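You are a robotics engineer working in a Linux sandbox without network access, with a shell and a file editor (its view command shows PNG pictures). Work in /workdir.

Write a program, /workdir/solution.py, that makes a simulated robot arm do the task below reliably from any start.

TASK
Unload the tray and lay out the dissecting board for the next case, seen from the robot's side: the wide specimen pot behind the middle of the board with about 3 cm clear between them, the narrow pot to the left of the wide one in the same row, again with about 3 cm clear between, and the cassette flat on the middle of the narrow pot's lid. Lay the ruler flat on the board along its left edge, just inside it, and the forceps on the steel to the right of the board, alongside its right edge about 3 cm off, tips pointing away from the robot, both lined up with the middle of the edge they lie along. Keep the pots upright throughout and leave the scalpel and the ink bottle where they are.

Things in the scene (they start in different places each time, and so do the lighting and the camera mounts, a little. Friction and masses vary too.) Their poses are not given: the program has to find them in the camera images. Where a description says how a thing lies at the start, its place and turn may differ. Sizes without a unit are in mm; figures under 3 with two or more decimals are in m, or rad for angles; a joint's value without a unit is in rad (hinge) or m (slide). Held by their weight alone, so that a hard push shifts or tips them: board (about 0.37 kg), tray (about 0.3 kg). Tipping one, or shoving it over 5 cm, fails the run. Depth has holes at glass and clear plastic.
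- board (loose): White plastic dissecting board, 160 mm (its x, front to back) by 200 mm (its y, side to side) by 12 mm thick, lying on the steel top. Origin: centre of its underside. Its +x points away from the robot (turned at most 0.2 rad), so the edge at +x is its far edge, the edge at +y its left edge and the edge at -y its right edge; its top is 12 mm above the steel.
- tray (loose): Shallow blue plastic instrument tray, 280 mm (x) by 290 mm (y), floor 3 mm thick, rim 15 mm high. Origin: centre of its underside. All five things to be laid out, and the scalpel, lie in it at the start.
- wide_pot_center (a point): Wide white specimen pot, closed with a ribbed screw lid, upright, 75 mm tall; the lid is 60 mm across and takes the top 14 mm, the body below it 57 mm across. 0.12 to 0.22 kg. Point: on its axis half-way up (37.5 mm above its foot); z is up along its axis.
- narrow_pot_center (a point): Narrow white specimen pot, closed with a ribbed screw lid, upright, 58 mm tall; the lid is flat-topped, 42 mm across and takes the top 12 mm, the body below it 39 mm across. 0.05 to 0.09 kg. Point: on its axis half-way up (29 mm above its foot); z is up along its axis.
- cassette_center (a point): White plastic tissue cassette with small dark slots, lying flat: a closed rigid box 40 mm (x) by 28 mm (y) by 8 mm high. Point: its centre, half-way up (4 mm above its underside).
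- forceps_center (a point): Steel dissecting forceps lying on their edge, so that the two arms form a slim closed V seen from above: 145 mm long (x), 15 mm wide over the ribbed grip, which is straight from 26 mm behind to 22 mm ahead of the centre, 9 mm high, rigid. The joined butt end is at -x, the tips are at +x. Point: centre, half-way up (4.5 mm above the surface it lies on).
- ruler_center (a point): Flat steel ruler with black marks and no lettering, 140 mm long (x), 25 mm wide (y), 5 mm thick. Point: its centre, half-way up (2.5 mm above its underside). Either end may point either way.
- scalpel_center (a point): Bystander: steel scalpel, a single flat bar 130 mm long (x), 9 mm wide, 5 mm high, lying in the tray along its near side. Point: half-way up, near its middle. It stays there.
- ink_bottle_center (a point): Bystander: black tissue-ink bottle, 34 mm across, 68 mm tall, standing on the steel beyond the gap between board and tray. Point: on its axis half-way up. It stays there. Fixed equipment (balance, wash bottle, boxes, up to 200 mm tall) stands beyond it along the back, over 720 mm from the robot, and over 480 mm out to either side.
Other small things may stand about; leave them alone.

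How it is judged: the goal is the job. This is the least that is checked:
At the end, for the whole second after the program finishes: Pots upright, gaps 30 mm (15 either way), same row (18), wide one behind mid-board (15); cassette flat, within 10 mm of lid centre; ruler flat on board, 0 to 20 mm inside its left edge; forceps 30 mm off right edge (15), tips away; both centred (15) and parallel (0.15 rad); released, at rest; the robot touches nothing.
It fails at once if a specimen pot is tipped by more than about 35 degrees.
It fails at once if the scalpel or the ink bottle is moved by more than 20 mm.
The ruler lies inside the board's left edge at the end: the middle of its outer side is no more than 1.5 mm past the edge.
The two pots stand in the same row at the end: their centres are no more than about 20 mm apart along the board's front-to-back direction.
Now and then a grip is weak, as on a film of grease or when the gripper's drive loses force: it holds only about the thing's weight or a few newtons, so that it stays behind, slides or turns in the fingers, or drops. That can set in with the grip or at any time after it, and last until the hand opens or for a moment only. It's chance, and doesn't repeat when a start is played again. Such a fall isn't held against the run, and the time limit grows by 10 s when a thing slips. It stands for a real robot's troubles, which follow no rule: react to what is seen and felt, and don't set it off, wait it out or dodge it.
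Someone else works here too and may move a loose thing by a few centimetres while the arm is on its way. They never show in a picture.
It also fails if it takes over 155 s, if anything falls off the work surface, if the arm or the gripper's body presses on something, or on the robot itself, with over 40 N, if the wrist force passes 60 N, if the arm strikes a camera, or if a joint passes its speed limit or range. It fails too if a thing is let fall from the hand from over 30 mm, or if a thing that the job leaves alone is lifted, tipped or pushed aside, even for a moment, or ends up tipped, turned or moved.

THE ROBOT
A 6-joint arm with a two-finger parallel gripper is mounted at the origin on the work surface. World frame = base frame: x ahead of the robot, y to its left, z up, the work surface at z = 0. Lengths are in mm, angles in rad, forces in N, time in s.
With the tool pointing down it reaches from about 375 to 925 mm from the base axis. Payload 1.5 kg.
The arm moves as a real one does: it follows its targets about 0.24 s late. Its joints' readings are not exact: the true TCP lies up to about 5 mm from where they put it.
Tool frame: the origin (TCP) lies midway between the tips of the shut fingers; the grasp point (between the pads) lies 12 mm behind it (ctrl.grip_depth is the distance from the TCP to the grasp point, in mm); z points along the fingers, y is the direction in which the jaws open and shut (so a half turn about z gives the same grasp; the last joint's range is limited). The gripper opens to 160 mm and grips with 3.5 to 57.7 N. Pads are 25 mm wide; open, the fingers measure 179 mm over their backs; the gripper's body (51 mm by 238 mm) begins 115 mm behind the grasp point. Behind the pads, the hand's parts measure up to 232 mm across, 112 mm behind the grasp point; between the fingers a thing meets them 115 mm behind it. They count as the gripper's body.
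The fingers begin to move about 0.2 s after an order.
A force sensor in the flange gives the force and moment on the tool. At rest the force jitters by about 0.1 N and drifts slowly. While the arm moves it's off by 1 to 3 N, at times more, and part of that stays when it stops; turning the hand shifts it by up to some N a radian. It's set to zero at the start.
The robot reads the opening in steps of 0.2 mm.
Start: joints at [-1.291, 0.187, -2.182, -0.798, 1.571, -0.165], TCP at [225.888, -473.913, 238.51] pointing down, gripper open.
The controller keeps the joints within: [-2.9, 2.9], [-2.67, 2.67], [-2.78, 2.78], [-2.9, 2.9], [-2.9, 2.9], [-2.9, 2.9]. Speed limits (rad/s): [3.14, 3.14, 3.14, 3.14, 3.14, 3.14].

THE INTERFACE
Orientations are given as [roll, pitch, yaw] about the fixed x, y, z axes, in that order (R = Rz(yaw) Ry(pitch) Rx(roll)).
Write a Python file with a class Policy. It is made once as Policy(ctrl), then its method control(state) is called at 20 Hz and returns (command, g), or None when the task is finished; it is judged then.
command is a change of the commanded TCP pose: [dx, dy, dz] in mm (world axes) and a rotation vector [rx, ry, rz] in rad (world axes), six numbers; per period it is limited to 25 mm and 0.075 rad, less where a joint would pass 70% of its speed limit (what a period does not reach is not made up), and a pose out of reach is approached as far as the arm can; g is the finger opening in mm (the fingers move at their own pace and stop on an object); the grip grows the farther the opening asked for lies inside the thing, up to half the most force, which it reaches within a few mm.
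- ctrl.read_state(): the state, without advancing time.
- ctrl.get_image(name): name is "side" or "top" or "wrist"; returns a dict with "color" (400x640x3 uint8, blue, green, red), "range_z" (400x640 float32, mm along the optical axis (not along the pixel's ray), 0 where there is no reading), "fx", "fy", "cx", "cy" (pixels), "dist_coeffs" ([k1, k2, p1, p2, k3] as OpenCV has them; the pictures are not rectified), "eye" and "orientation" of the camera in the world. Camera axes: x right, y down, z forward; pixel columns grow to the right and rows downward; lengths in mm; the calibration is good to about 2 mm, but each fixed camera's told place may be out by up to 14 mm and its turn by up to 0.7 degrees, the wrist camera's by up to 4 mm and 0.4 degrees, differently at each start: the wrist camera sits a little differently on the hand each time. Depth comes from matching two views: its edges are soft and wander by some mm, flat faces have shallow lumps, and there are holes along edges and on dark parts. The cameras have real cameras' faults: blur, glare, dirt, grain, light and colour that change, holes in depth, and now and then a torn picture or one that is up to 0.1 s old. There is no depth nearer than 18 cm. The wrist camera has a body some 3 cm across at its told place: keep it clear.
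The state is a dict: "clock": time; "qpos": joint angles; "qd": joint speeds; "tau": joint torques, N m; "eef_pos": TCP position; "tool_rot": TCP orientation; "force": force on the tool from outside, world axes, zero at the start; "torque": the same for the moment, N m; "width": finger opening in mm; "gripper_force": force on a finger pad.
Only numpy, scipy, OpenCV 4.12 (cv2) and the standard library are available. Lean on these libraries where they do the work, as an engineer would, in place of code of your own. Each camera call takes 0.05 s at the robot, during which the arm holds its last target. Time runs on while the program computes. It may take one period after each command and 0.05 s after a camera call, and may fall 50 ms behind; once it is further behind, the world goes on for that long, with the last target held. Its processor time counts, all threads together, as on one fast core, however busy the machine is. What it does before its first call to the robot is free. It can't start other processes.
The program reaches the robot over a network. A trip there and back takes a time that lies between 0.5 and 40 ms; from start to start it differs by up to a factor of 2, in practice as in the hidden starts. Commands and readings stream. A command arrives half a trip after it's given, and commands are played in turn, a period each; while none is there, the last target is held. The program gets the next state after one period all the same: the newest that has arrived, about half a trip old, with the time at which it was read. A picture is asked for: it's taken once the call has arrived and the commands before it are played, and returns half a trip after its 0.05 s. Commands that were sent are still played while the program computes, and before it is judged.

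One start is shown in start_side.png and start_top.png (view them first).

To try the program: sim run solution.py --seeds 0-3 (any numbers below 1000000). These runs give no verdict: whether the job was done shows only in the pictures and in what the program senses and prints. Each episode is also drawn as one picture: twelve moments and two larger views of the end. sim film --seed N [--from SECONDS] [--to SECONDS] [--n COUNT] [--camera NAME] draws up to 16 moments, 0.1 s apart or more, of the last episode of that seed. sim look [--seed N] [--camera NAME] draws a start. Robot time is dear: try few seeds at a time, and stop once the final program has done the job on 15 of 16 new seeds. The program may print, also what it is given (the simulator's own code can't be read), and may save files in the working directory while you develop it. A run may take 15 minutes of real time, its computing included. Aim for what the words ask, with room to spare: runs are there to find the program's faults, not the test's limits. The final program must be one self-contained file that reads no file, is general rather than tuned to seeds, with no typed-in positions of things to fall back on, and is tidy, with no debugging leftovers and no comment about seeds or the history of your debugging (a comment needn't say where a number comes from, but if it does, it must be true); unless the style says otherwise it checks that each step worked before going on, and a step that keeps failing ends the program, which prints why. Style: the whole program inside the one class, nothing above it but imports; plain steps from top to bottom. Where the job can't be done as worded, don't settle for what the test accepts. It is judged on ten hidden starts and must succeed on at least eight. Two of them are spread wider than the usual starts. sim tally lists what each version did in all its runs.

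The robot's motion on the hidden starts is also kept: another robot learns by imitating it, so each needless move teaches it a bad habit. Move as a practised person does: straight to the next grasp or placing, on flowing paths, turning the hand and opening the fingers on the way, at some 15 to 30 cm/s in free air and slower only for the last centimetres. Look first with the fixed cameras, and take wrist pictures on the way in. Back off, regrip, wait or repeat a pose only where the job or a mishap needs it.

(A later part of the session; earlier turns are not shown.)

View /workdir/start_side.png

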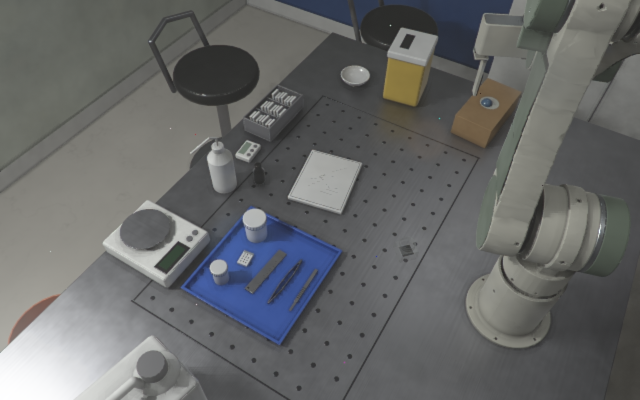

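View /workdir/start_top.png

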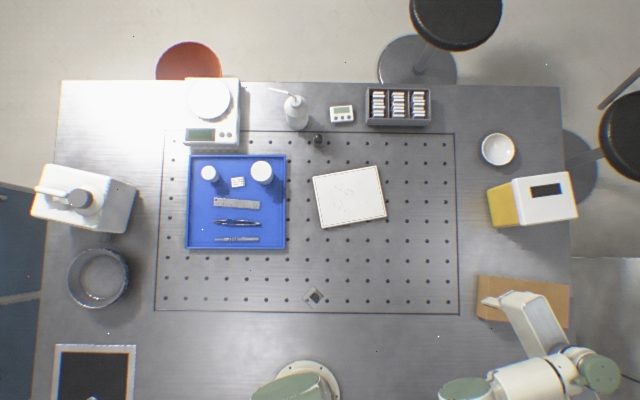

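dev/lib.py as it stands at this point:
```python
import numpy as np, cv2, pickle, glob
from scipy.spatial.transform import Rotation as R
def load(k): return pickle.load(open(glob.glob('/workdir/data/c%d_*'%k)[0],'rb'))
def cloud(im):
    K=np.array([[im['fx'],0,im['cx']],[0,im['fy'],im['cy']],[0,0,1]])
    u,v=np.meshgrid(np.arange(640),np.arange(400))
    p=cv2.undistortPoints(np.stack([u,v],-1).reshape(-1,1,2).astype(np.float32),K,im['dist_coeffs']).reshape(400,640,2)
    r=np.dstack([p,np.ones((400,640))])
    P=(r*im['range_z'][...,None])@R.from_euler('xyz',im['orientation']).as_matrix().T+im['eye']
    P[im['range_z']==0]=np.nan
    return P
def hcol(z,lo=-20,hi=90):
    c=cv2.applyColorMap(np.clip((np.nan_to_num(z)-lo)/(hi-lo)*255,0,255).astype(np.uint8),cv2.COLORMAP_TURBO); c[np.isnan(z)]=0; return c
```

```bash
cd /workdir; cat > solution.py <<'E'
"""Unload the instrument tray and lay out the dissecting board."""
import cv2
import numpy as np
from scipy.spatial.transform import Rotation


class Policy:
    """The job is one generator, run(), which yields a command each period.

    Things have poses (x, y, yaw), the hand has poses (x, y, z, yaw) and always points down.
    Lengths are in mm, angles in rad.
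    """

    DT = 0.05
    START = (225.888, -473.913, 238.51, -1.126)   # the hand's commanded pose at the start
    JOBS = ("wide pot", "narrow pot", "ruler", "forceps", "cassette")
    POTS = ("wide pot", "narrow pot")
    SIZE = {"board": (160, 200, 12), "tray": (280, 290, 15),
            "wide pot": (60, 60, 75), "narrow pot": (42, 42, 58),
            "ruler": (140, 25, 5), "forceps": (145, 15, 9), "cassette": (40, 28, 8)}
    # How far a thing may lie from its goal (along the board's x, along its y, turn).
    SLACK = {"wide pot": (9, 9, np.inf), "narrow pot": (9, 9, np.inf), "ruler": (9, 6, 0.08),
             "forceps": (9, 8, 0.08), "cassette": (5.5, 5.5, np.inf)}
    GAP = 30            # clear space between things
    RULER_INSET = 8     # from the board's left edge to the ruler
    TRAY_FLOOR = 3
    POT_GRIP = 22       # the fingertips reach this far below a pot's top
    FINGER = 10         # thickness of a fingertip
    SPEED, LIFT_SPEED, TURN_SPEED = 260, 160, 1.25
    MIN_REACH = 390
    MAX_TRIES = 5

    class Failed(Exception):
        """The job cannot go on."""

    class Dropped(Exception):
        """The thing has left the fingers."""

    def __init__(self, ctrl):
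        cv2.setNumThreads(1)
        self.ctrl = ctrl
        self.state = None
        self.sent = np.array(self.START)    # pose commanded so far
        self.queue = np.zeros((0, 4))       # pose changes still to be sent, one per period
        self.opening = 160.0
        self.held = None                    # name of the thing in the fingers
        self.held_width = 0.0
        self.hang = 0.0                     # how far its underside is below the fingertips
        self.z_error = 0.5                  # the arm's z reading when the fingertips are on the steel
        self.camera_shift = np.zeros(3)     # correction of the wrist camera's place, in its own axes
        self.pose = {}                      # where each thing was last seen
        self.tips_ahead = 0.0               # evidence that the forceps' yaw points at their tips
        self.fixtures = np.zeros((0, 3))    # points on everything tall that is to be left alone
        self.rays = {}
        self.stencils = {}
        self.script = self.run()

    def control(self, state):
        self.state = state
        try:
            return next(self.script, None)
        except self.Failed as reason:
            print(f"Stopped: {reason}")
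            return None

    # ---------------------------------------------------------------- the job

    def run(self):
        self.calibrate_wrist_camera()
        self.survey()
        tries = dict.fromkeys(self.JOBS, 0)
        while self.jobs_left():
            name = self.jobs_left()[0]
            tries[name] += 1
            if tries[name] > self.MAX_TRIES:
                raise self.Failed(f"the {name} is not in place after {self.MAX_TRIES} tries")
            try:
                if (yield from self.pick(name)):
                    yield from self.place(name)
            except self.Dropped:
                yield from self.note_drop(name)
            if not self.jobs_left():
                yield from self.review()
        print("The board is laid out.")

    def jobs_left(self):
        return [name for name in self.JOBS if not self.in_place(name)]

    def in_place(self, name):
        if name not in self.pose:
            return False
        pose, goal = self.pose[name], self.goal(name)
        offset = self.to_local(pose[:2], (*goal[:2], self.pose["board"][2]))
        turn = self.wrap(pose[2] - goal[2], 2 * np.pi if name == "forceps" else np.pi)
        return bool(np.all(np.abs([*offset, turn]) <= self.SLACK[name]))

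    def goal(self, name):
        """Where a thing belongs, given where the board and the pots are now."""
        board = self.pose["board"]
        far, left = np.array(self.SIZE["board"][:2]) / 2
        half = self.SIZE[name][1] / 2
        if name == "wide pot":
            return self.to_world((far + self.GAP + half, 0), board)
        if name == "narrow pot":
            apart = self.SIZE["wide pot"][1] / 2 + self.GAP + half
            return self.to_world((0, apart), (*self.pose["wide pot"][:2], board[2]))
        if name == "cassette":
            return self.pose["narrow pot"].copy()
        if name == "ruler":
            return self.to_world((0, left - self.RULER_INSET - half), board)
        # The forceps go a little nearer the board if the tray's rim leaves no room for a finger.
        for gap in range(self.GAP - 1, self.GAP - 10, -1):
            goal = self.to_world((0, -left - gap - half), board)
            if self.outside("tray", goal[:2]) > half + self.FINGER + 8:
                break
        return goal

    def pick(self, name):
        """Go to a thing and grip it. True if it is held."""
        if name not in self.pose:
            yield from self.search(name)
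        for _ in range(4):
            grasp, width = self.plan_grasp(name)
            self.opening = width + (24 if name in self.POTS else 20)
            hover = self.support(name) + self.SIZE[name][2] + (35 if name in self.POTS else 50)
            yield from self.travel([*grasp[:2], hover, grasp[3]])
            if not (yield from self.look(name, self.neighbours(name))):
                yield from self.search(name)
                continue
            if self.in_place(name):
                return False
            if (yield from self.descend(lambda: self.plan_grasp(name)[0], name, name not in self.POTS)):
                break
        else:
            raise self.Failed(f"cannot get the hand onto the {name}")

        self.opening = max(width - 10, 0)
        yield from self.wait(lambda: self.state["gripper_force"] > 12
                             or self.state["width"] < width - 6, 0.9)
        if abs(self.state["width"] - width) > 4:
            print(f"Missed the {name}; trying again.")
            yield from self.release(width + 20)
            return False
        self.held, self.held_width = name, self.state["width"]
        self.hang = self.sent[2] - self.z_error - self.support(name)
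        self.held_turn = self.sent[3] - self.pose[name][2]
        self.held_turn -= self.wrap(self.held_turn, np.pi / 2)
        return True

    def place(self, name):
        """Carry the held thing to its goal, set it down, and see where it lies."""
        landmark = "narrow pot" if name == "cassette" else "board"
        others = ["wide pot"] if name == "narrow pot" else []
        cassette_rides = name == "narrow pot" and self.support("cassette") > self.SIZE[name][2] - 1
        for _ in range(4):
            target = self.plan_placing(name)
            hover = target[2] + (28 if name in self.POTS else 50)
            yield from self.travel([*target[:2], hover, target[3]])
            if not (yield from self.look(landmark, others)):
                yield from self.search(landmark)
                continue
            if (yield from self.descend(lambda: self.plan_placing(name), landmark, True)):
                break
        else:
            raise self.Failed(f"cannot bring the {name} onto its place")

        self.pose[name] = np.array([*self.sent[:2], self.sent[3] - self.held_turn])
        if cassette_rides:
            self.pose["cassette"][:2] = self.sent[:2]
        yield from self.release(self.held_width + (9 if name == "forceps" else 14))
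        if not (yield from self.look(name)):
            yield from self.search(name)

    def release(self, opening):
        """Open the fingers and rise clear of the thing."""
        self.held, self.hang, self.opening = None, 0.0, opening
        width = self.state["width"]
        yield from self.wait(lambda: self.state["width"] > width + 1, 0.6)
        clear = self.sent[2] + 25
        self.move([0, 0, 60, 0], self.ease(60 / self.LIFT_SPEED, 7))
        yield from self.wait(lambda: self.state["eef_pos"][2] > clear, 1.0)

    def note_drop(self, name):
        """Stop, and look for the thing under the hand."""
        print(f"The {name} slipped out of the fingers.")
        self.pose[name] = np.array([*self.state["eef_pos"][:2], self.state["tool_rot"][2] - self.held_turn])
        self.held, self.hang, self.opening = None, 0.0, 110
        self.brake()
        yield from self.search(name)

    def search(self, name):
        """Look for a thing from higher up, over the place where it is thought to be."""
        if not self.held:
            self.opening = 130
        spot = self.pose.get(name, self.pose["tray"])
        for height, radius in ((125, 100), (200, 160), (290, 260)):
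            yield from self.travel([*spot[:2], height, self.end()[3]])
            yield from self.pause(0.2)
            if (yield from self.look(name, radius=radius)):
                return
        raise self.Failed(f"cannot find the {name}")

    def review(self):
        """Draw back above the board and check the whole layout."""
        self.opening = 160
        spot = self.to_world((30, 0), self.pose["board"])
        yield from self.travel([*spot[:2], 210, self.end()[3]])
        yield from self.pause(0.25)
        yield from self.look("board", self.JOBS)

    def neighbours(self, name):
        """The other things worth noting in a picture taken on the way to this one."""
        return [other for other in self.jobs_left() if other != name]

    # ---------------------------------------------------------------- planning

    def plan_grasp(self, name):
        """The hand's pose for gripping a thing, and the width it will grip."""
        x, y, yaw = self.pose[name]
        length, width, height = self.SIZE[name]
        z = self.support(name) + self.z_error
        if name in self.POTS:
            z += height - self.POT_GRIP
            options = [(turn, width, 0) for turn in self.end()[3] + np.arange(-6, 7) * np.pi / 12]
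        elif name == "cassette":
            options = [(yaw + k * np.pi / 2, (width, length)[k % 2], k % 2) for k in range(4)]
        elif name == "ruler":
            options = [(turn, width, abs(self.wrap(turn - self.goal(name)[2])) > 2) for turn in (yaw, yaw + np.pi)]
        else:
            options = [(yaw, width, 0), (yaw + np.pi, width, 20)]
        return self.best_turn(name, (x, y, z), options, 11)

    def plan_placing(self, name):
        """The hand's pose for setting the held thing down at its goal."""
        x, y, yaw = self.goal(name)
        z = self.support(name, (x, y)) + self.z_error + self.hang
        if name == "forceps":
            turns = [yaw + self.held_turn]
        elif name == "ruler":
            turns = [yaw, yaw + np.pi]
        else:
            turns = self.end()[3] + np.arange(-6, 7) * np.pi / 12
        return self.best_turn(name, (x, y, z), [(turn, self.held_width, 0) for turn in turns], 7)[0]

    def best_turn(self, name, point, options, play):
        """Of the options (yaw, width, cost), take one near the hand's yaw that leaves it room."""
        bearing = np.arctan2(point[1], point[0])
        points = self.obstacles(name)
        points = points[np.hypot(*(points[:, :2] - point[:2]).T) < 170]
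        ranked = []
        for yaw, width, cost in options:
            yaw = bearing + self.wrap(yaw - bearing)
            if abs(yaw - bearing) > 2.8:
                continue
            x, y = np.abs(self.to_local(points[:, :2], (*point[:2], yaw))).T
            above = points[:, 2] - point[2]
            finger = np.hypot(np.maximum(x - 12.5, 0), np.maximum(y - width / 2 - play - self.FINGER, 0))
            body = np.hypot(np.maximum(x - 26, 0), np.maximum(y - 119, 0))
            cost += max(14 - finger[above > -3].min(initial=99), 0) * 0.3
            cost += max(25 - body[above > 110].min(initial=99), 0) * 0.3
            ranked.append((cost + abs(yaw - self.end()[3]), yaw, width))
        if not ranked:
            raise self.Failed(f"the wrist cannot turn far enough for the {name}")
        _, yaw, width = min(ranked)
        return np.array([*point, yaw]), width

    def obstacles(self, skip):
        """Points (x, y, top) on the fixtures and on the outlines of all things but one."""
        points = [self.fixtures]
        for name, pose in self.pose.items():
            if name == skip:
                continue
            length, width, height = self.SIZE[name]
            angle = np.linspace(0, 2 * np.pi, max(length, 48), endpoint=False)
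            ring = np.column_stack([np.cos(angle), np.sin(angle)])
            if name not in self.POTS:
                ring /= np.abs(ring).max(axis=1, keepdims=True)
            xy = self.to_local(ring * (length / 2, width / 2), (0, 0, -pose[2])) + pose[:2]
            points.append(np.column_stack([xy, np.full(len(xy), self.support(name) + height)]))
        return np.vstack(points)

    def safe_heights(self, path):
        """For each pose of a path, the lowest z at which the hand and its load clear everything."""
        points = self.obstacles(self.held)
        points = points[points[:, 2] > 21]
        fingers = max(self.opening, self.held_width if self.held else 0) / 2 + self.FINGER
        parts = [(12.5, fingers, 0), (26, 119, -120), (90, 30, -175)]   # half sizes, and reach below the tips
        if self.held:
            parts.append((self.SIZE[self.held][0] / 2, self.SIZE[self.held][1] / 2, self.hang))
        heights = []
        for x, y, _, yaw in path:
            along, across = np.abs(self.to_local(points[:, :2], (x, y, yaw))).T
            heights.append(max(points[(along < a + 20) & (across < b + 20), 2].max(initial=17) + below
                               for a, b, below in parts))
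        return np.array(heights) + 11

    def support(self, name, xy=None):
        """Height of the surface that a thing lies on, or would lie on at xy."""
        if name in ("board", "tray"):
            return 0.0
        return float(self.ground(name, np.array(self.pose[name][:2] if xy is None else xy)))

    def ground(self, name, xy):
        height = np.where(self.outside("tray", xy) < 0, self.TRAY_FLOOR, 0)
        height = np.where(self.outside("board", xy) < 0, self.SIZE["board"][2], height)
        if name == "cassette":
            lid = self.support("narrow pot") + self.SIZE["narrow pot"][2]
            height = np.where(self.outside("narrow pot", xy) < 0, lid, height)
        return height

    def outside(self, name, xy):
        """How far points lie outside a thing's outline (negative inside)."""
        return self.outline_distance(name, self.to_local(xy, self.pose[name]))

    def outline_distance(self, name, local):
        length, width, _ = self.SIZE[name]
        x, y = local[..., 0], np.abs(local[..., 1])
        if name in self.POTS:
            return np.hypot(x, y) - width / 2
        half = np.interp(x, (-length / 2, -24, 24, length / 2), (2.5, 8, 8, 2)) if name == "forceps" else width / 2
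        return np.maximum(np.abs(x) - length / 2, y - half)

    # ---------------------------------------------------------------- moving

    def tick(self):
        """Send one period's command, and feel whether the load is still there."""
        step = self.queue[0] if len(self.queue) else np.zeros(4)
        self.queue = self.queue[1:]
        self.sent = self.sent + step
        yield np.array([*step[:3], 0, 0, step[3]]), float(self.opening)
        if self.held and self.state["width"] < self.held_width - 6:
            raise self.Dropped

    def wait(self, done, seconds):
        for _ in range(round(seconds / self.DT)):
            if done():
                break
            yield from self.tick()

    def pause(self, seconds):
        yield from self.wait(lambda: False, seconds)

    def end(self):
        """The pose that the queued motion leads to."""
        return self.sent + self.queue.sum(axis=0)

    def ease(self, seconds, ramp):
        """Shares of a move for each period: steady for some seconds, with smooth ramps."""
        shares = np.convolve(np.ones(max(int(np.ceil(seconds / self.DT)), 1)), np.hanning(ramp + 2)[1:-1])
        return shares / shares.sum()

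    def move(self, change, shares, delay=0):
        self.blend(np.outer(shares, change), delay)

    def blend(self, steps, delay):
        """Add steps to the queued motion, so that moves overlap and flow into each other."""
        self.queue = np.pad(self.queue, ((0, max(delay + len(steps) - len(self.queue), 0)), (0, 0)))
        self.queue[delay:delay + len(steps)] += steps

    def brake(self):
        self.queue = np.outer([0.8, 0.6, 0.4, 0.2], self.queue[:1].sum(axis=0))

    def travel(self, target):
        """Move to a pose in one arc that is just high enough to clear what stands in the way."""
        start = self.end()
        change = np.array(target) - start
        seconds = max(np.hypot(*change[:2]) / self.SPEED, abs(change[3]) / self.TURN_SPEED)
        share = np.cumsum(self.ease(seconds, 9 if seconds > 0.15 else 5))
        path = start + np.outer(share, change * (1, 1, 0, 1))

        # Bow outwards where the straight line would pass too near the arm's base.
        reach = np.hypot(path[:, 0], path[:, 1])
        bow = 4 * share * (1 - share)
        lack = np.max((min(self.MIN_REACH, reach[0], reach[-1]) - reach) / np.maximum(bow, 0.3))
        path[:, :2] *= (1 + max(lack, 0) * bow / reach)[:, None]

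        # Rise, and set off sideways as soon as that is safe.
        safe = self.safe_heights(path)
        last = max(target[2], safe[-1])
        top = max(safe.max(), last, start[2])
        if top > start[2]:
            self.move([0, 0, top - start[2], 0], self.ease((top - start[2]) / self.LIFT_SPEED, 7))
        rising = len(self.queue)
        z = self.sent[2] + np.cumsum(np.pad(self.queue[:, 2], (0, len(path))))
        under_way = share * max(seconds * self.SPEED, 1) > 2
        delay = next(k for k in range(rising + 1) if np.all((z[k:k + len(path)] > safe - 0.1) | ~under_way))
        self.blend(np.diff(path, axis=0, prepend=[start]), delay)

        # Come down as early and as gently as is safe.
        if top > last:
            safe = np.concatenate([np.zeros(delay), safe * under_way])
            least = (top - last) / self.LIFT_SPEED
            for begin in range(max(rising - 3, 0), len(safe) + rising + 1):
                shares = self.ease(max(least, (len(safe) - begin - 6) * self.DT), 7)
                z = top - (top - last) * np.cumsum(shares)
                if np.all(z[:len(safe[begin:])] > safe[begin:] - 0.1):
                    break
            self.move([0, 0, last - top, 0], shares, begin)
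        while len(self.queue):
            yield from self.tick()

    def descend(self, plan, watched, touch):
        """Go down to the planned pose, checking it with one more picture. False if it has moved away."""
        hover = self.end()
        target = plan()
        if np.hypot(*(target - hover)[:2]) > 14 or abs(target[3] - hover[3]) > 0.25:
            return False
        self.move((target - hover) * (1, 1, 0, 1), self.ease(0.1, 5))
        drop = hover[2] - target[2] + (0.8 if touch else 0)
        self.move([0, 0, 8 - drop, 0], self.ease((drop - 8) / 130, 7))
        self.move([0, 0, -8, 0], self.ease(0.2, 5), max(len(self.queue) - 5, 0))
        yield from self.pause(0.2)
        seen = yield from self.look(watched, radius=45, quick=True)
        change = (plan() - self.end()) * (1, 1, 0, 1)
        if seen and (np.hypot(*change[:2]) > 9 or abs(change[3]) > 0.25):
            self.brake()
            return False
        self.move(change, self.ease(0.1, 4))
        yield from self.land(target[2], touch)
        return True

    def land(self, expected, touch):
        """Finish a descent. With touch, feel for the surface and stop on it without pressing."""
        forces = [self.state["force"][2]]
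        while True:
            yield from self.tick()
            z = self.state["eef_pos"][2]
            push = self.state["force"][2] - np.median(forces)
            if push > (3 if z < expected + 5 else 10):
                break
            forces.append(self.state["force"][2])
            if len(self.queue):
                continue
            if z < expected - 8 or (not touch and z < expected + 3):
                return
            if touch and z < self.sent[2] + 1.6:
                self.move([0, 0, -0.4, 0], [1])
        if abs(z - expected) < 5 and not self.held:
            self.z_error += z - expected
        self.queue = np.zeros((0, 4))
        self.move([0, 0, z + (0.1 if self.held else 0.6) - self.sent[2], 0], [0.6, 0.4])

    # ---------------------------------------------------------------- seeing

    def cloud(self, camera, image):
        """World points for a picture's pixels (rows x columns x 3); meaningless where there is no depth."""
        if camera not in self.rays:
            matrix = np.array([[image["fx"], 0, image["cx"]], [0, image["fy"], image["cy"]], [0, 0, 1]])
            pixels = np.indices(image["range_z"].shape, np.float32)[::-1].reshape(2, -1).T
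            flat = cv2.undistortPoints(pixels[:, None].copy(), matrix, np.array(image["dist_coeffs"]))
            self.rays[camera] = cv2.convertPointsToHomogeneous(flat).reshape(*image["range_z"].shape, 3)
        turn = Rotation.from_euler("xyz", image["orientation"]).as_matrix()
        eye = image["eye"] + (turn @ self.camera_shift if camera == "wrist" else 0)
        return cv2.transform(self.rays[camera] * image["range_z"][..., None], np.column_stack([turn, eye]))

    def is_blue(self, image):
        colour = cv2.blur(image["color"], (2, 2)).astype(np.float32)
        return colour[..., 0] > 1.4 * colour[..., 2] + 8

    def fit_steel(self, points, blue, band):
        """The plane z = a x + b y + c of the steel top, as (a, b, c)."""
        z = points[:, 2] - self.TRAY_FLOOR * blue
        terms = np.column_stack([points[:, :2], np.ones(len(points))])
        near = np.abs(z) < 35
        if near.sum() < 100:
            return None
        plane = np.array([0, 0, np.percentile(z[near], 30)])
        for width in (2 * band, band, band):
            near = np.abs(z - terms @ plane) < width
            plane = np.linalg.lstsq(terms[near], z[near], rcond=None)[0]
        return plane

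    def calibrate_wrist_camera(self):
        """Correct the wrist camera's place by where it sees the two open fingertips."""
        image = self.ctrl.get_image("wrist")
        hand = Rotation.from_euler("xyz", self.state["tool_rot"])
        points = self.cloud("wrist", image)[(image["range_z"] > 0) & (image["range_z"] < 240)]
        x, y, z = hand.inv().apply(points - self.state["eef_pos"]).T
        inner, front = [], []
        for side in (-1, 1):
            finger = (np.abs(side * y - self.state["width"] / 2) < 15) & (np.abs(z + 15) < 8)
            pad = finger & (np.abs(x) < 7)
            if pad.sum() < 15:
                return
            inner.append(np.median(y[pad]))
            front.extend(x[finger & (side * (y - inner[-1]) > 2.5)])
        error = np.clip([np.median(front) - 12.5 if front else 0, np.mean(inner), 0], -6, 6)
        self.camera_shift = -(Rotation.from_euler("xyz", image["orientation"]).inv() * hand).apply(error)

    def survey(self):
        """Find the things roughly, and everything that stands about, with the top camera."""
        images = [self.ctrl.get_image("top") for _ in range(3)]
        depth = np.sort([image["range_z"] for image in images], axis=0)[1]
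        image = dict(images[-1], range_z=cv2.medianBlur(depth, 3))
        holes = image["range_z"] == 0
        image["range_z"] = np.where(holes, 1, image["range_z"])
        points = self.cloud("top", image)
        eye = np.array(image["eye"])
        points[holes] = eye + (points[holes] - eye) * (eye[2] / (eye[2] - points[holes][:, 2:]))
        area = (np.abs(points[..., 0] - 550) < 350) & (np.abs(points[..., 1]) < 620) & (points[..., 2] < 220)
        blue = np.sum([self.is_blue(each) for each in images], axis=0) >= 2
        points, blue, holes = points[area], blue[area], holes[area]

        # Level the camera by the steel top.
        a, b, c = self.fit_steel(points[~holes][::10], blue[~holes][::10], 5)
        tilt = Rotation.from_rotvec([-b, a, 0])
        points = tilt.apply(points - eye) + eye - (0, 0, a * eye[0] + b * eye[1] + c)
        view = (points[~holes], blue[~holes])

        middle = np.array([470.0, 0, 0])
        for name, radius in (("tray", 400), ("board", 400), ("wide pot", 150), ("narrow pot", 150)):
            guess = self.pose["tray"] if name in self.POTS else middle
            xy, yes = self.votes(name, *view)
            if name == "board":
                yes &= self.outside("tray", xy) > 0
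            cell = 3 if name in self.POTS else 6
            self.pose[name], misfit, seen = self.match(name, xy, yes, guess, radius, 0.3, cell, 0.6)
            if misfit > 0.4:
                raise self.Failed(f"the top camera does not show the {name}")

        # The flat things are too thin for this camera's depth, but stand out against the blue.
        floor = (self.outside("tray", points[:, :2]) < -8) & (points[:, 2] < 22)
        for name in ("ruler", "cassette"):
            self.pose[name] = self.match(name, points[floor, :2], ~blue[floor], self.pose["tray"],
                                         130, np.pi / 2, 3, 0.6)[0]
            floor &= self.outside(name, points[:, :2]) > 3

        # Holes in the depth may be glass of unknown height.
        points[holes, 2] = 45
        points = points[(points[:, 2] > 24) & (self.outside("tray", points[:, :2]) > 5)
                        & (self.outside("board", points[:, :2]) > 5)]
        points = points[np.argsort(-points[:, 2])]
        first = np.unique(np.round(points[:, :2] / 10) @ (1000, 1), return_index=True)[1]
        self.fixtures = points[first] + (0, 0, 8)

    def look(self, name, others=(), radius=70, quick=False):
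        """Take a wrist picture and update the things in it. True if the named one was seen."""
        image = self.ctrl.get_image("wrist")
        valid = image["range_z"] > 0
        points, blue = self.cloud("wrist", image)[valid], self.is_blue(image)[valid]
        plane = self.fit_steel(points[::60], blue[::60], 2.5)
        if plane is None:
            return False
        points[:, 2] -= points[:, 0] * plane[0] + points[:, 1] * plane[1] + plane[2]
        if not quick:
            for base in ("tray", "board"):
                if base != name and self.outside(base, self.sent[:2]) < 40:
                    self.locate(base, points, blue, 50, 0.2)
        seen = self.locate(name, points, blue, radius, 0.25)
        if not seen and not quick and name != "board":
            seen = self.locate(name, points, blue, radius, np.pi / 2)
        for other in others:
            self.locate(other, points, blue, 45, 0.25)
        return seen
        yield

    def locate(self, name, points, blue, radius, turn):
        """Update a thing's pose from a wrist picture's points. True if it shows well enough."""
        guess = self.pose.get(name)
        if guess is None:
            guess, radius, turn = self.pose["tray"] + (0, 0, np.pi / 2), 90, max(turn, 0.45)
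        large = name in ("board", "tray")
        if large:
            points, blue = points[::3], blue[::3]
        span = np.hypot(*self.SIZE[name][:2]) / 2 + radius + 10
        near = (np.abs(points[:, 0] - guess[0]) < span) & (np.abs(points[:, 1] - guess[1]) < span)
        points, blue = points[near], blue[near]
        xy, yes = self.votes(name, points, blue)
        pose = self.match(name, xy, yes, guess, radius, turn, 4 if large else 2, 0.3)[0]
        pose, misfit, seen = self.match(name, xy, yes, pose, 7, None, 1.5 if large else 1, 0.03)
        if seen < 0.3 or misfit > 0.2:
            return False
        if name == "forceps":
            pose = self.orient_forceps(pose, points)
        self.pose[name] = pose
        return True

    def orient_forceps(self, pose, points):
        """Turn the pose towards the tips: the butt is the end with more steel in it."""
        along, across = self.to_local(points[:, :2], pose).T
        relief = points[:, 2] - self.support("forceps", pose[:2])
        for side in (-1, 1):
            end = (np.abs(side * along - 65) < 6) & (np.abs(across) < 2.5) & (relief < 14)
            if end.sum() > 15:
                self.tips_ahead += side * (7 - np.percentile(relief[end], 70))
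        if self.tips_ahead < 0:
            self.tips_ahead *= -1
            return pose + (0, 0, np.pi)
        return pose

    def votes(self, name, points, blue):
        """The (x, y) of the points that tell something, and whether each looks like the thing's top."""
        xy, z = points[:, :2], points[:, 2]
        height = self.SIZE[name][2]
        if name == "tray":
            tells, yes = z < 20, blue
        elif name == "board":
            tells, yes = z < 24, (z > height / 2) & ~blue
        elif name in self.POTS:
            yes = (z > height - 6) & (z < height + 14)
            tells = yes | (z < 22)
        else:
            relief = z - self.ground(name, xy)
            edges = (np.abs(self.outside("tray", xy) + 3) < 8) | (np.abs(self.outside("board", xy)) < 4)
            tells, yes = (relief < 22) & ~edges, relief > min(height / 2, 3.2)
        return xy[tells], yes[tells]

    def match(self, name, xy, yes, guess, radius, turn, cell, blind):
        """Slide and turn a thing's outline over the votes to where the fewest disagree.

        Unseen ground counts as disagreeing by the share blind; a turn of None means a fine search.
        Returns the pose, the share of disagreement, and the share of the thing that is in sight.
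        """
        stencil = self.stencil(name, cell)
        slide = int(np.ceil(radius / cell))
        half = len(stencil) // 2 + slide
        size = 2 * half + 1
        column, row = np.floor((xy - guess[:2]) / cell + half + 0.5).astype(int).T
        inside = (column >= 0) & (column < size) & (row >= 0) & (row < size)
        counts = np.bincount(((row * size + column) * 2 + yes)[inside], minlength=2 * size * size)
        counts = cv2.GaussianBlur(counts.reshape(size, size, 2).astype(np.float32), (3, 3), 0.6)
        shares = counts / np.maximum(counts[..., :1] + counts[..., 1:], 0.25)
        unseen = 1 - shares[..., :1] - shares[..., 1:]
        costs = shares + blind * unseen

        step = 2.4 * cell / np.hypot(*self.SIZE[name][:2])
        count = 0 if name in self.POTS else 3 if turn is None else int(np.ceil(turn / step))
        pull = (np.hypot(*(np.indices((2 * slide + 1,) * 2) - slide)) * cell * 2e-5).astype(np.float32)
        found = []
        for yaw in guess[2] + step * np.arange(-count, count + 1):
            spin = cv2.getRotationMatrix2D((len(stencil) // 2,) * 2, -np.degrees(yaw), 1)
            turned = cv2.warpAffine(stencil, spin, stencil.shape[:2])
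            cost, _, spot, _ = cv2.minMaxLoc(cv2.matchTemplate(costs, turned, cv2.TM_CCORR) / turned.sum() + pull)
            found.append((cost, yaw, spot, turned))
        _, yaw, (column, row), turned = min(found, key=lambda entry: entry[0])

        window = np.s_[row:row + len(stencil), column:column + len(stencil)]
        seen = (turned * (1 - unseen[window])).sum(axis=(0, 1))
        wrong = (turned * shares[window]).sum(axis=(0, 1))
        pose = np.array([guess[0] + (column - slide) * cell, guess[1] + (row - slide) * cell, yaw])
        return pose, np.max(wrong / np.maximum(seen, 1)), seen[0] / turned[..., 0].sum()

    def stencil(self, name, cell):
        """Two masks: the thing's top, and the free ground next to it."""
        if (name, cell) not in self.stencils:
            border = 14 if name in ("board", "tray") else 6
            half = int((np.hypot(*self.SIZE[name][:2]) / 2 + border) / cell) + 1
            distance = self.outline_distance(name, (np.indices((2 * half + 1,) * 2).T - half) * cell)
            top = np.clip(0.5 - distance / cell, 0, 1)
            if name == "forceps":
                top *= np.clip(0.5 + (distance + 3) / cell, 0, 1)
            self.stencils[name, cell] = np.dstack([top, (1 - top) * (distance < border)]).astype(np.float32)
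        return self.stencils[name, cell]

    # ---------------------------------------------------------------- plane geometry

    @staticmethod
    def wrap(angle, period=2 * np.pi):
        return (angle + period / 2) % period - period / 2

    @staticmethod
    def to_local(xy, pose):
        cos, sin = np.cos(pose[2]), np.sin(pose[2])
        x, y = xy[..., 0] - pose[0], xy[..., 1] - pose[1]
        return np.stack([cos * x + sin * y, cos * y - sin * x], axis=-1)

    @staticmethod
    def to_world(offset, pose):
        cos, sin = np.cos(pose[2]), np.sin(pose[2])
        return np.array([pose[0] + cos * offset[0] - sin * offset[1],
                         pose[1] + sin * offset[0] + cos * offset[1], pose[2]])
E
cat > dev/t1.py <<'E'
import sys,time; sys.path.insert(0,'/workdir')
from lib import *
from solution import Policy
np.set_printoptions(precision=2,suppress=True,linewidth=200)
class C:
    def __init__(s,d): s.d=d; s.i={}
    def get_image(s,n): s.i[n]=s.i.get(n,-1)+1; return s.d[n][s.i[n]%3]
class P(Policy):
    def match(s,name,*a):
        r=super().match(name,*a); s.l.append('%s %.2f/%.2f'%(name[:4],r[1],r[2])); return r
def proj(im,X):
    Rm=R.from_euler('xyz',im['orientation']); q=Rm.inv().apply(X-im['eye'])
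    K=np.array([[im['fx'],0,im['cx']],[0,im['fy'],im['cy']],[0,0,1]])
    return cv2.projectPoints(q,np.zeros(3),np.zeros(3),K,im['dist_coeffs'])[0][:,0]
o=[]
for k in range(16):
    d=load(k); p=P(C(d)); p.l=[]; p.state=d['st']; t=time.process_time(); p.calibrate_wrist_camera(); t1=time.process_time(); p.survey()
    print(k,p.camera_shift,'%.2f %.2f'%(t1-t,time.process_time()-t1),p.l,len(p.fixtures),p.pose['board'],p.pose['tray'])
    im=d['top'][0]; c=cv2.resize(im['color'],None,fx=1.3,fy=1.3)
    X=p.obstacles(None)
    for i,(u,v) in enumerate(proj(im,X)*1.3): cv2.circle(c,(int(u),int(v)),0,(0,0,255) if i>=len(p.fixtures) else (0,200,0),-1)
    o.append(c[117:420,169:663])
cv2.imwrite('/workdir/pics/a.png',np.vstack([np.hstack(o[i*4:i*4+4]) for i in range(4)]))
E
python3 dev/t1.py
```

View /workdir/pics/a.png

```text
Traceback (most recent call last):
  File "/workdir/dev/t1.py", line 17, in <module>
    d=load(k); p=P(C(d)); p.l=[]; p.state=d['st']; t=time.process_time(); p.calibrate_wrist_camera(); t1=time.process_time(); p.survey()
                                                                                                                              ~~~~~~~~^^
  File "/workdir/solution.py", line 519, in survey
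    raise self.Failed(f"the top camera does not show the {name}")
solution.Policy.Failed: the top camera does not show the tray
```

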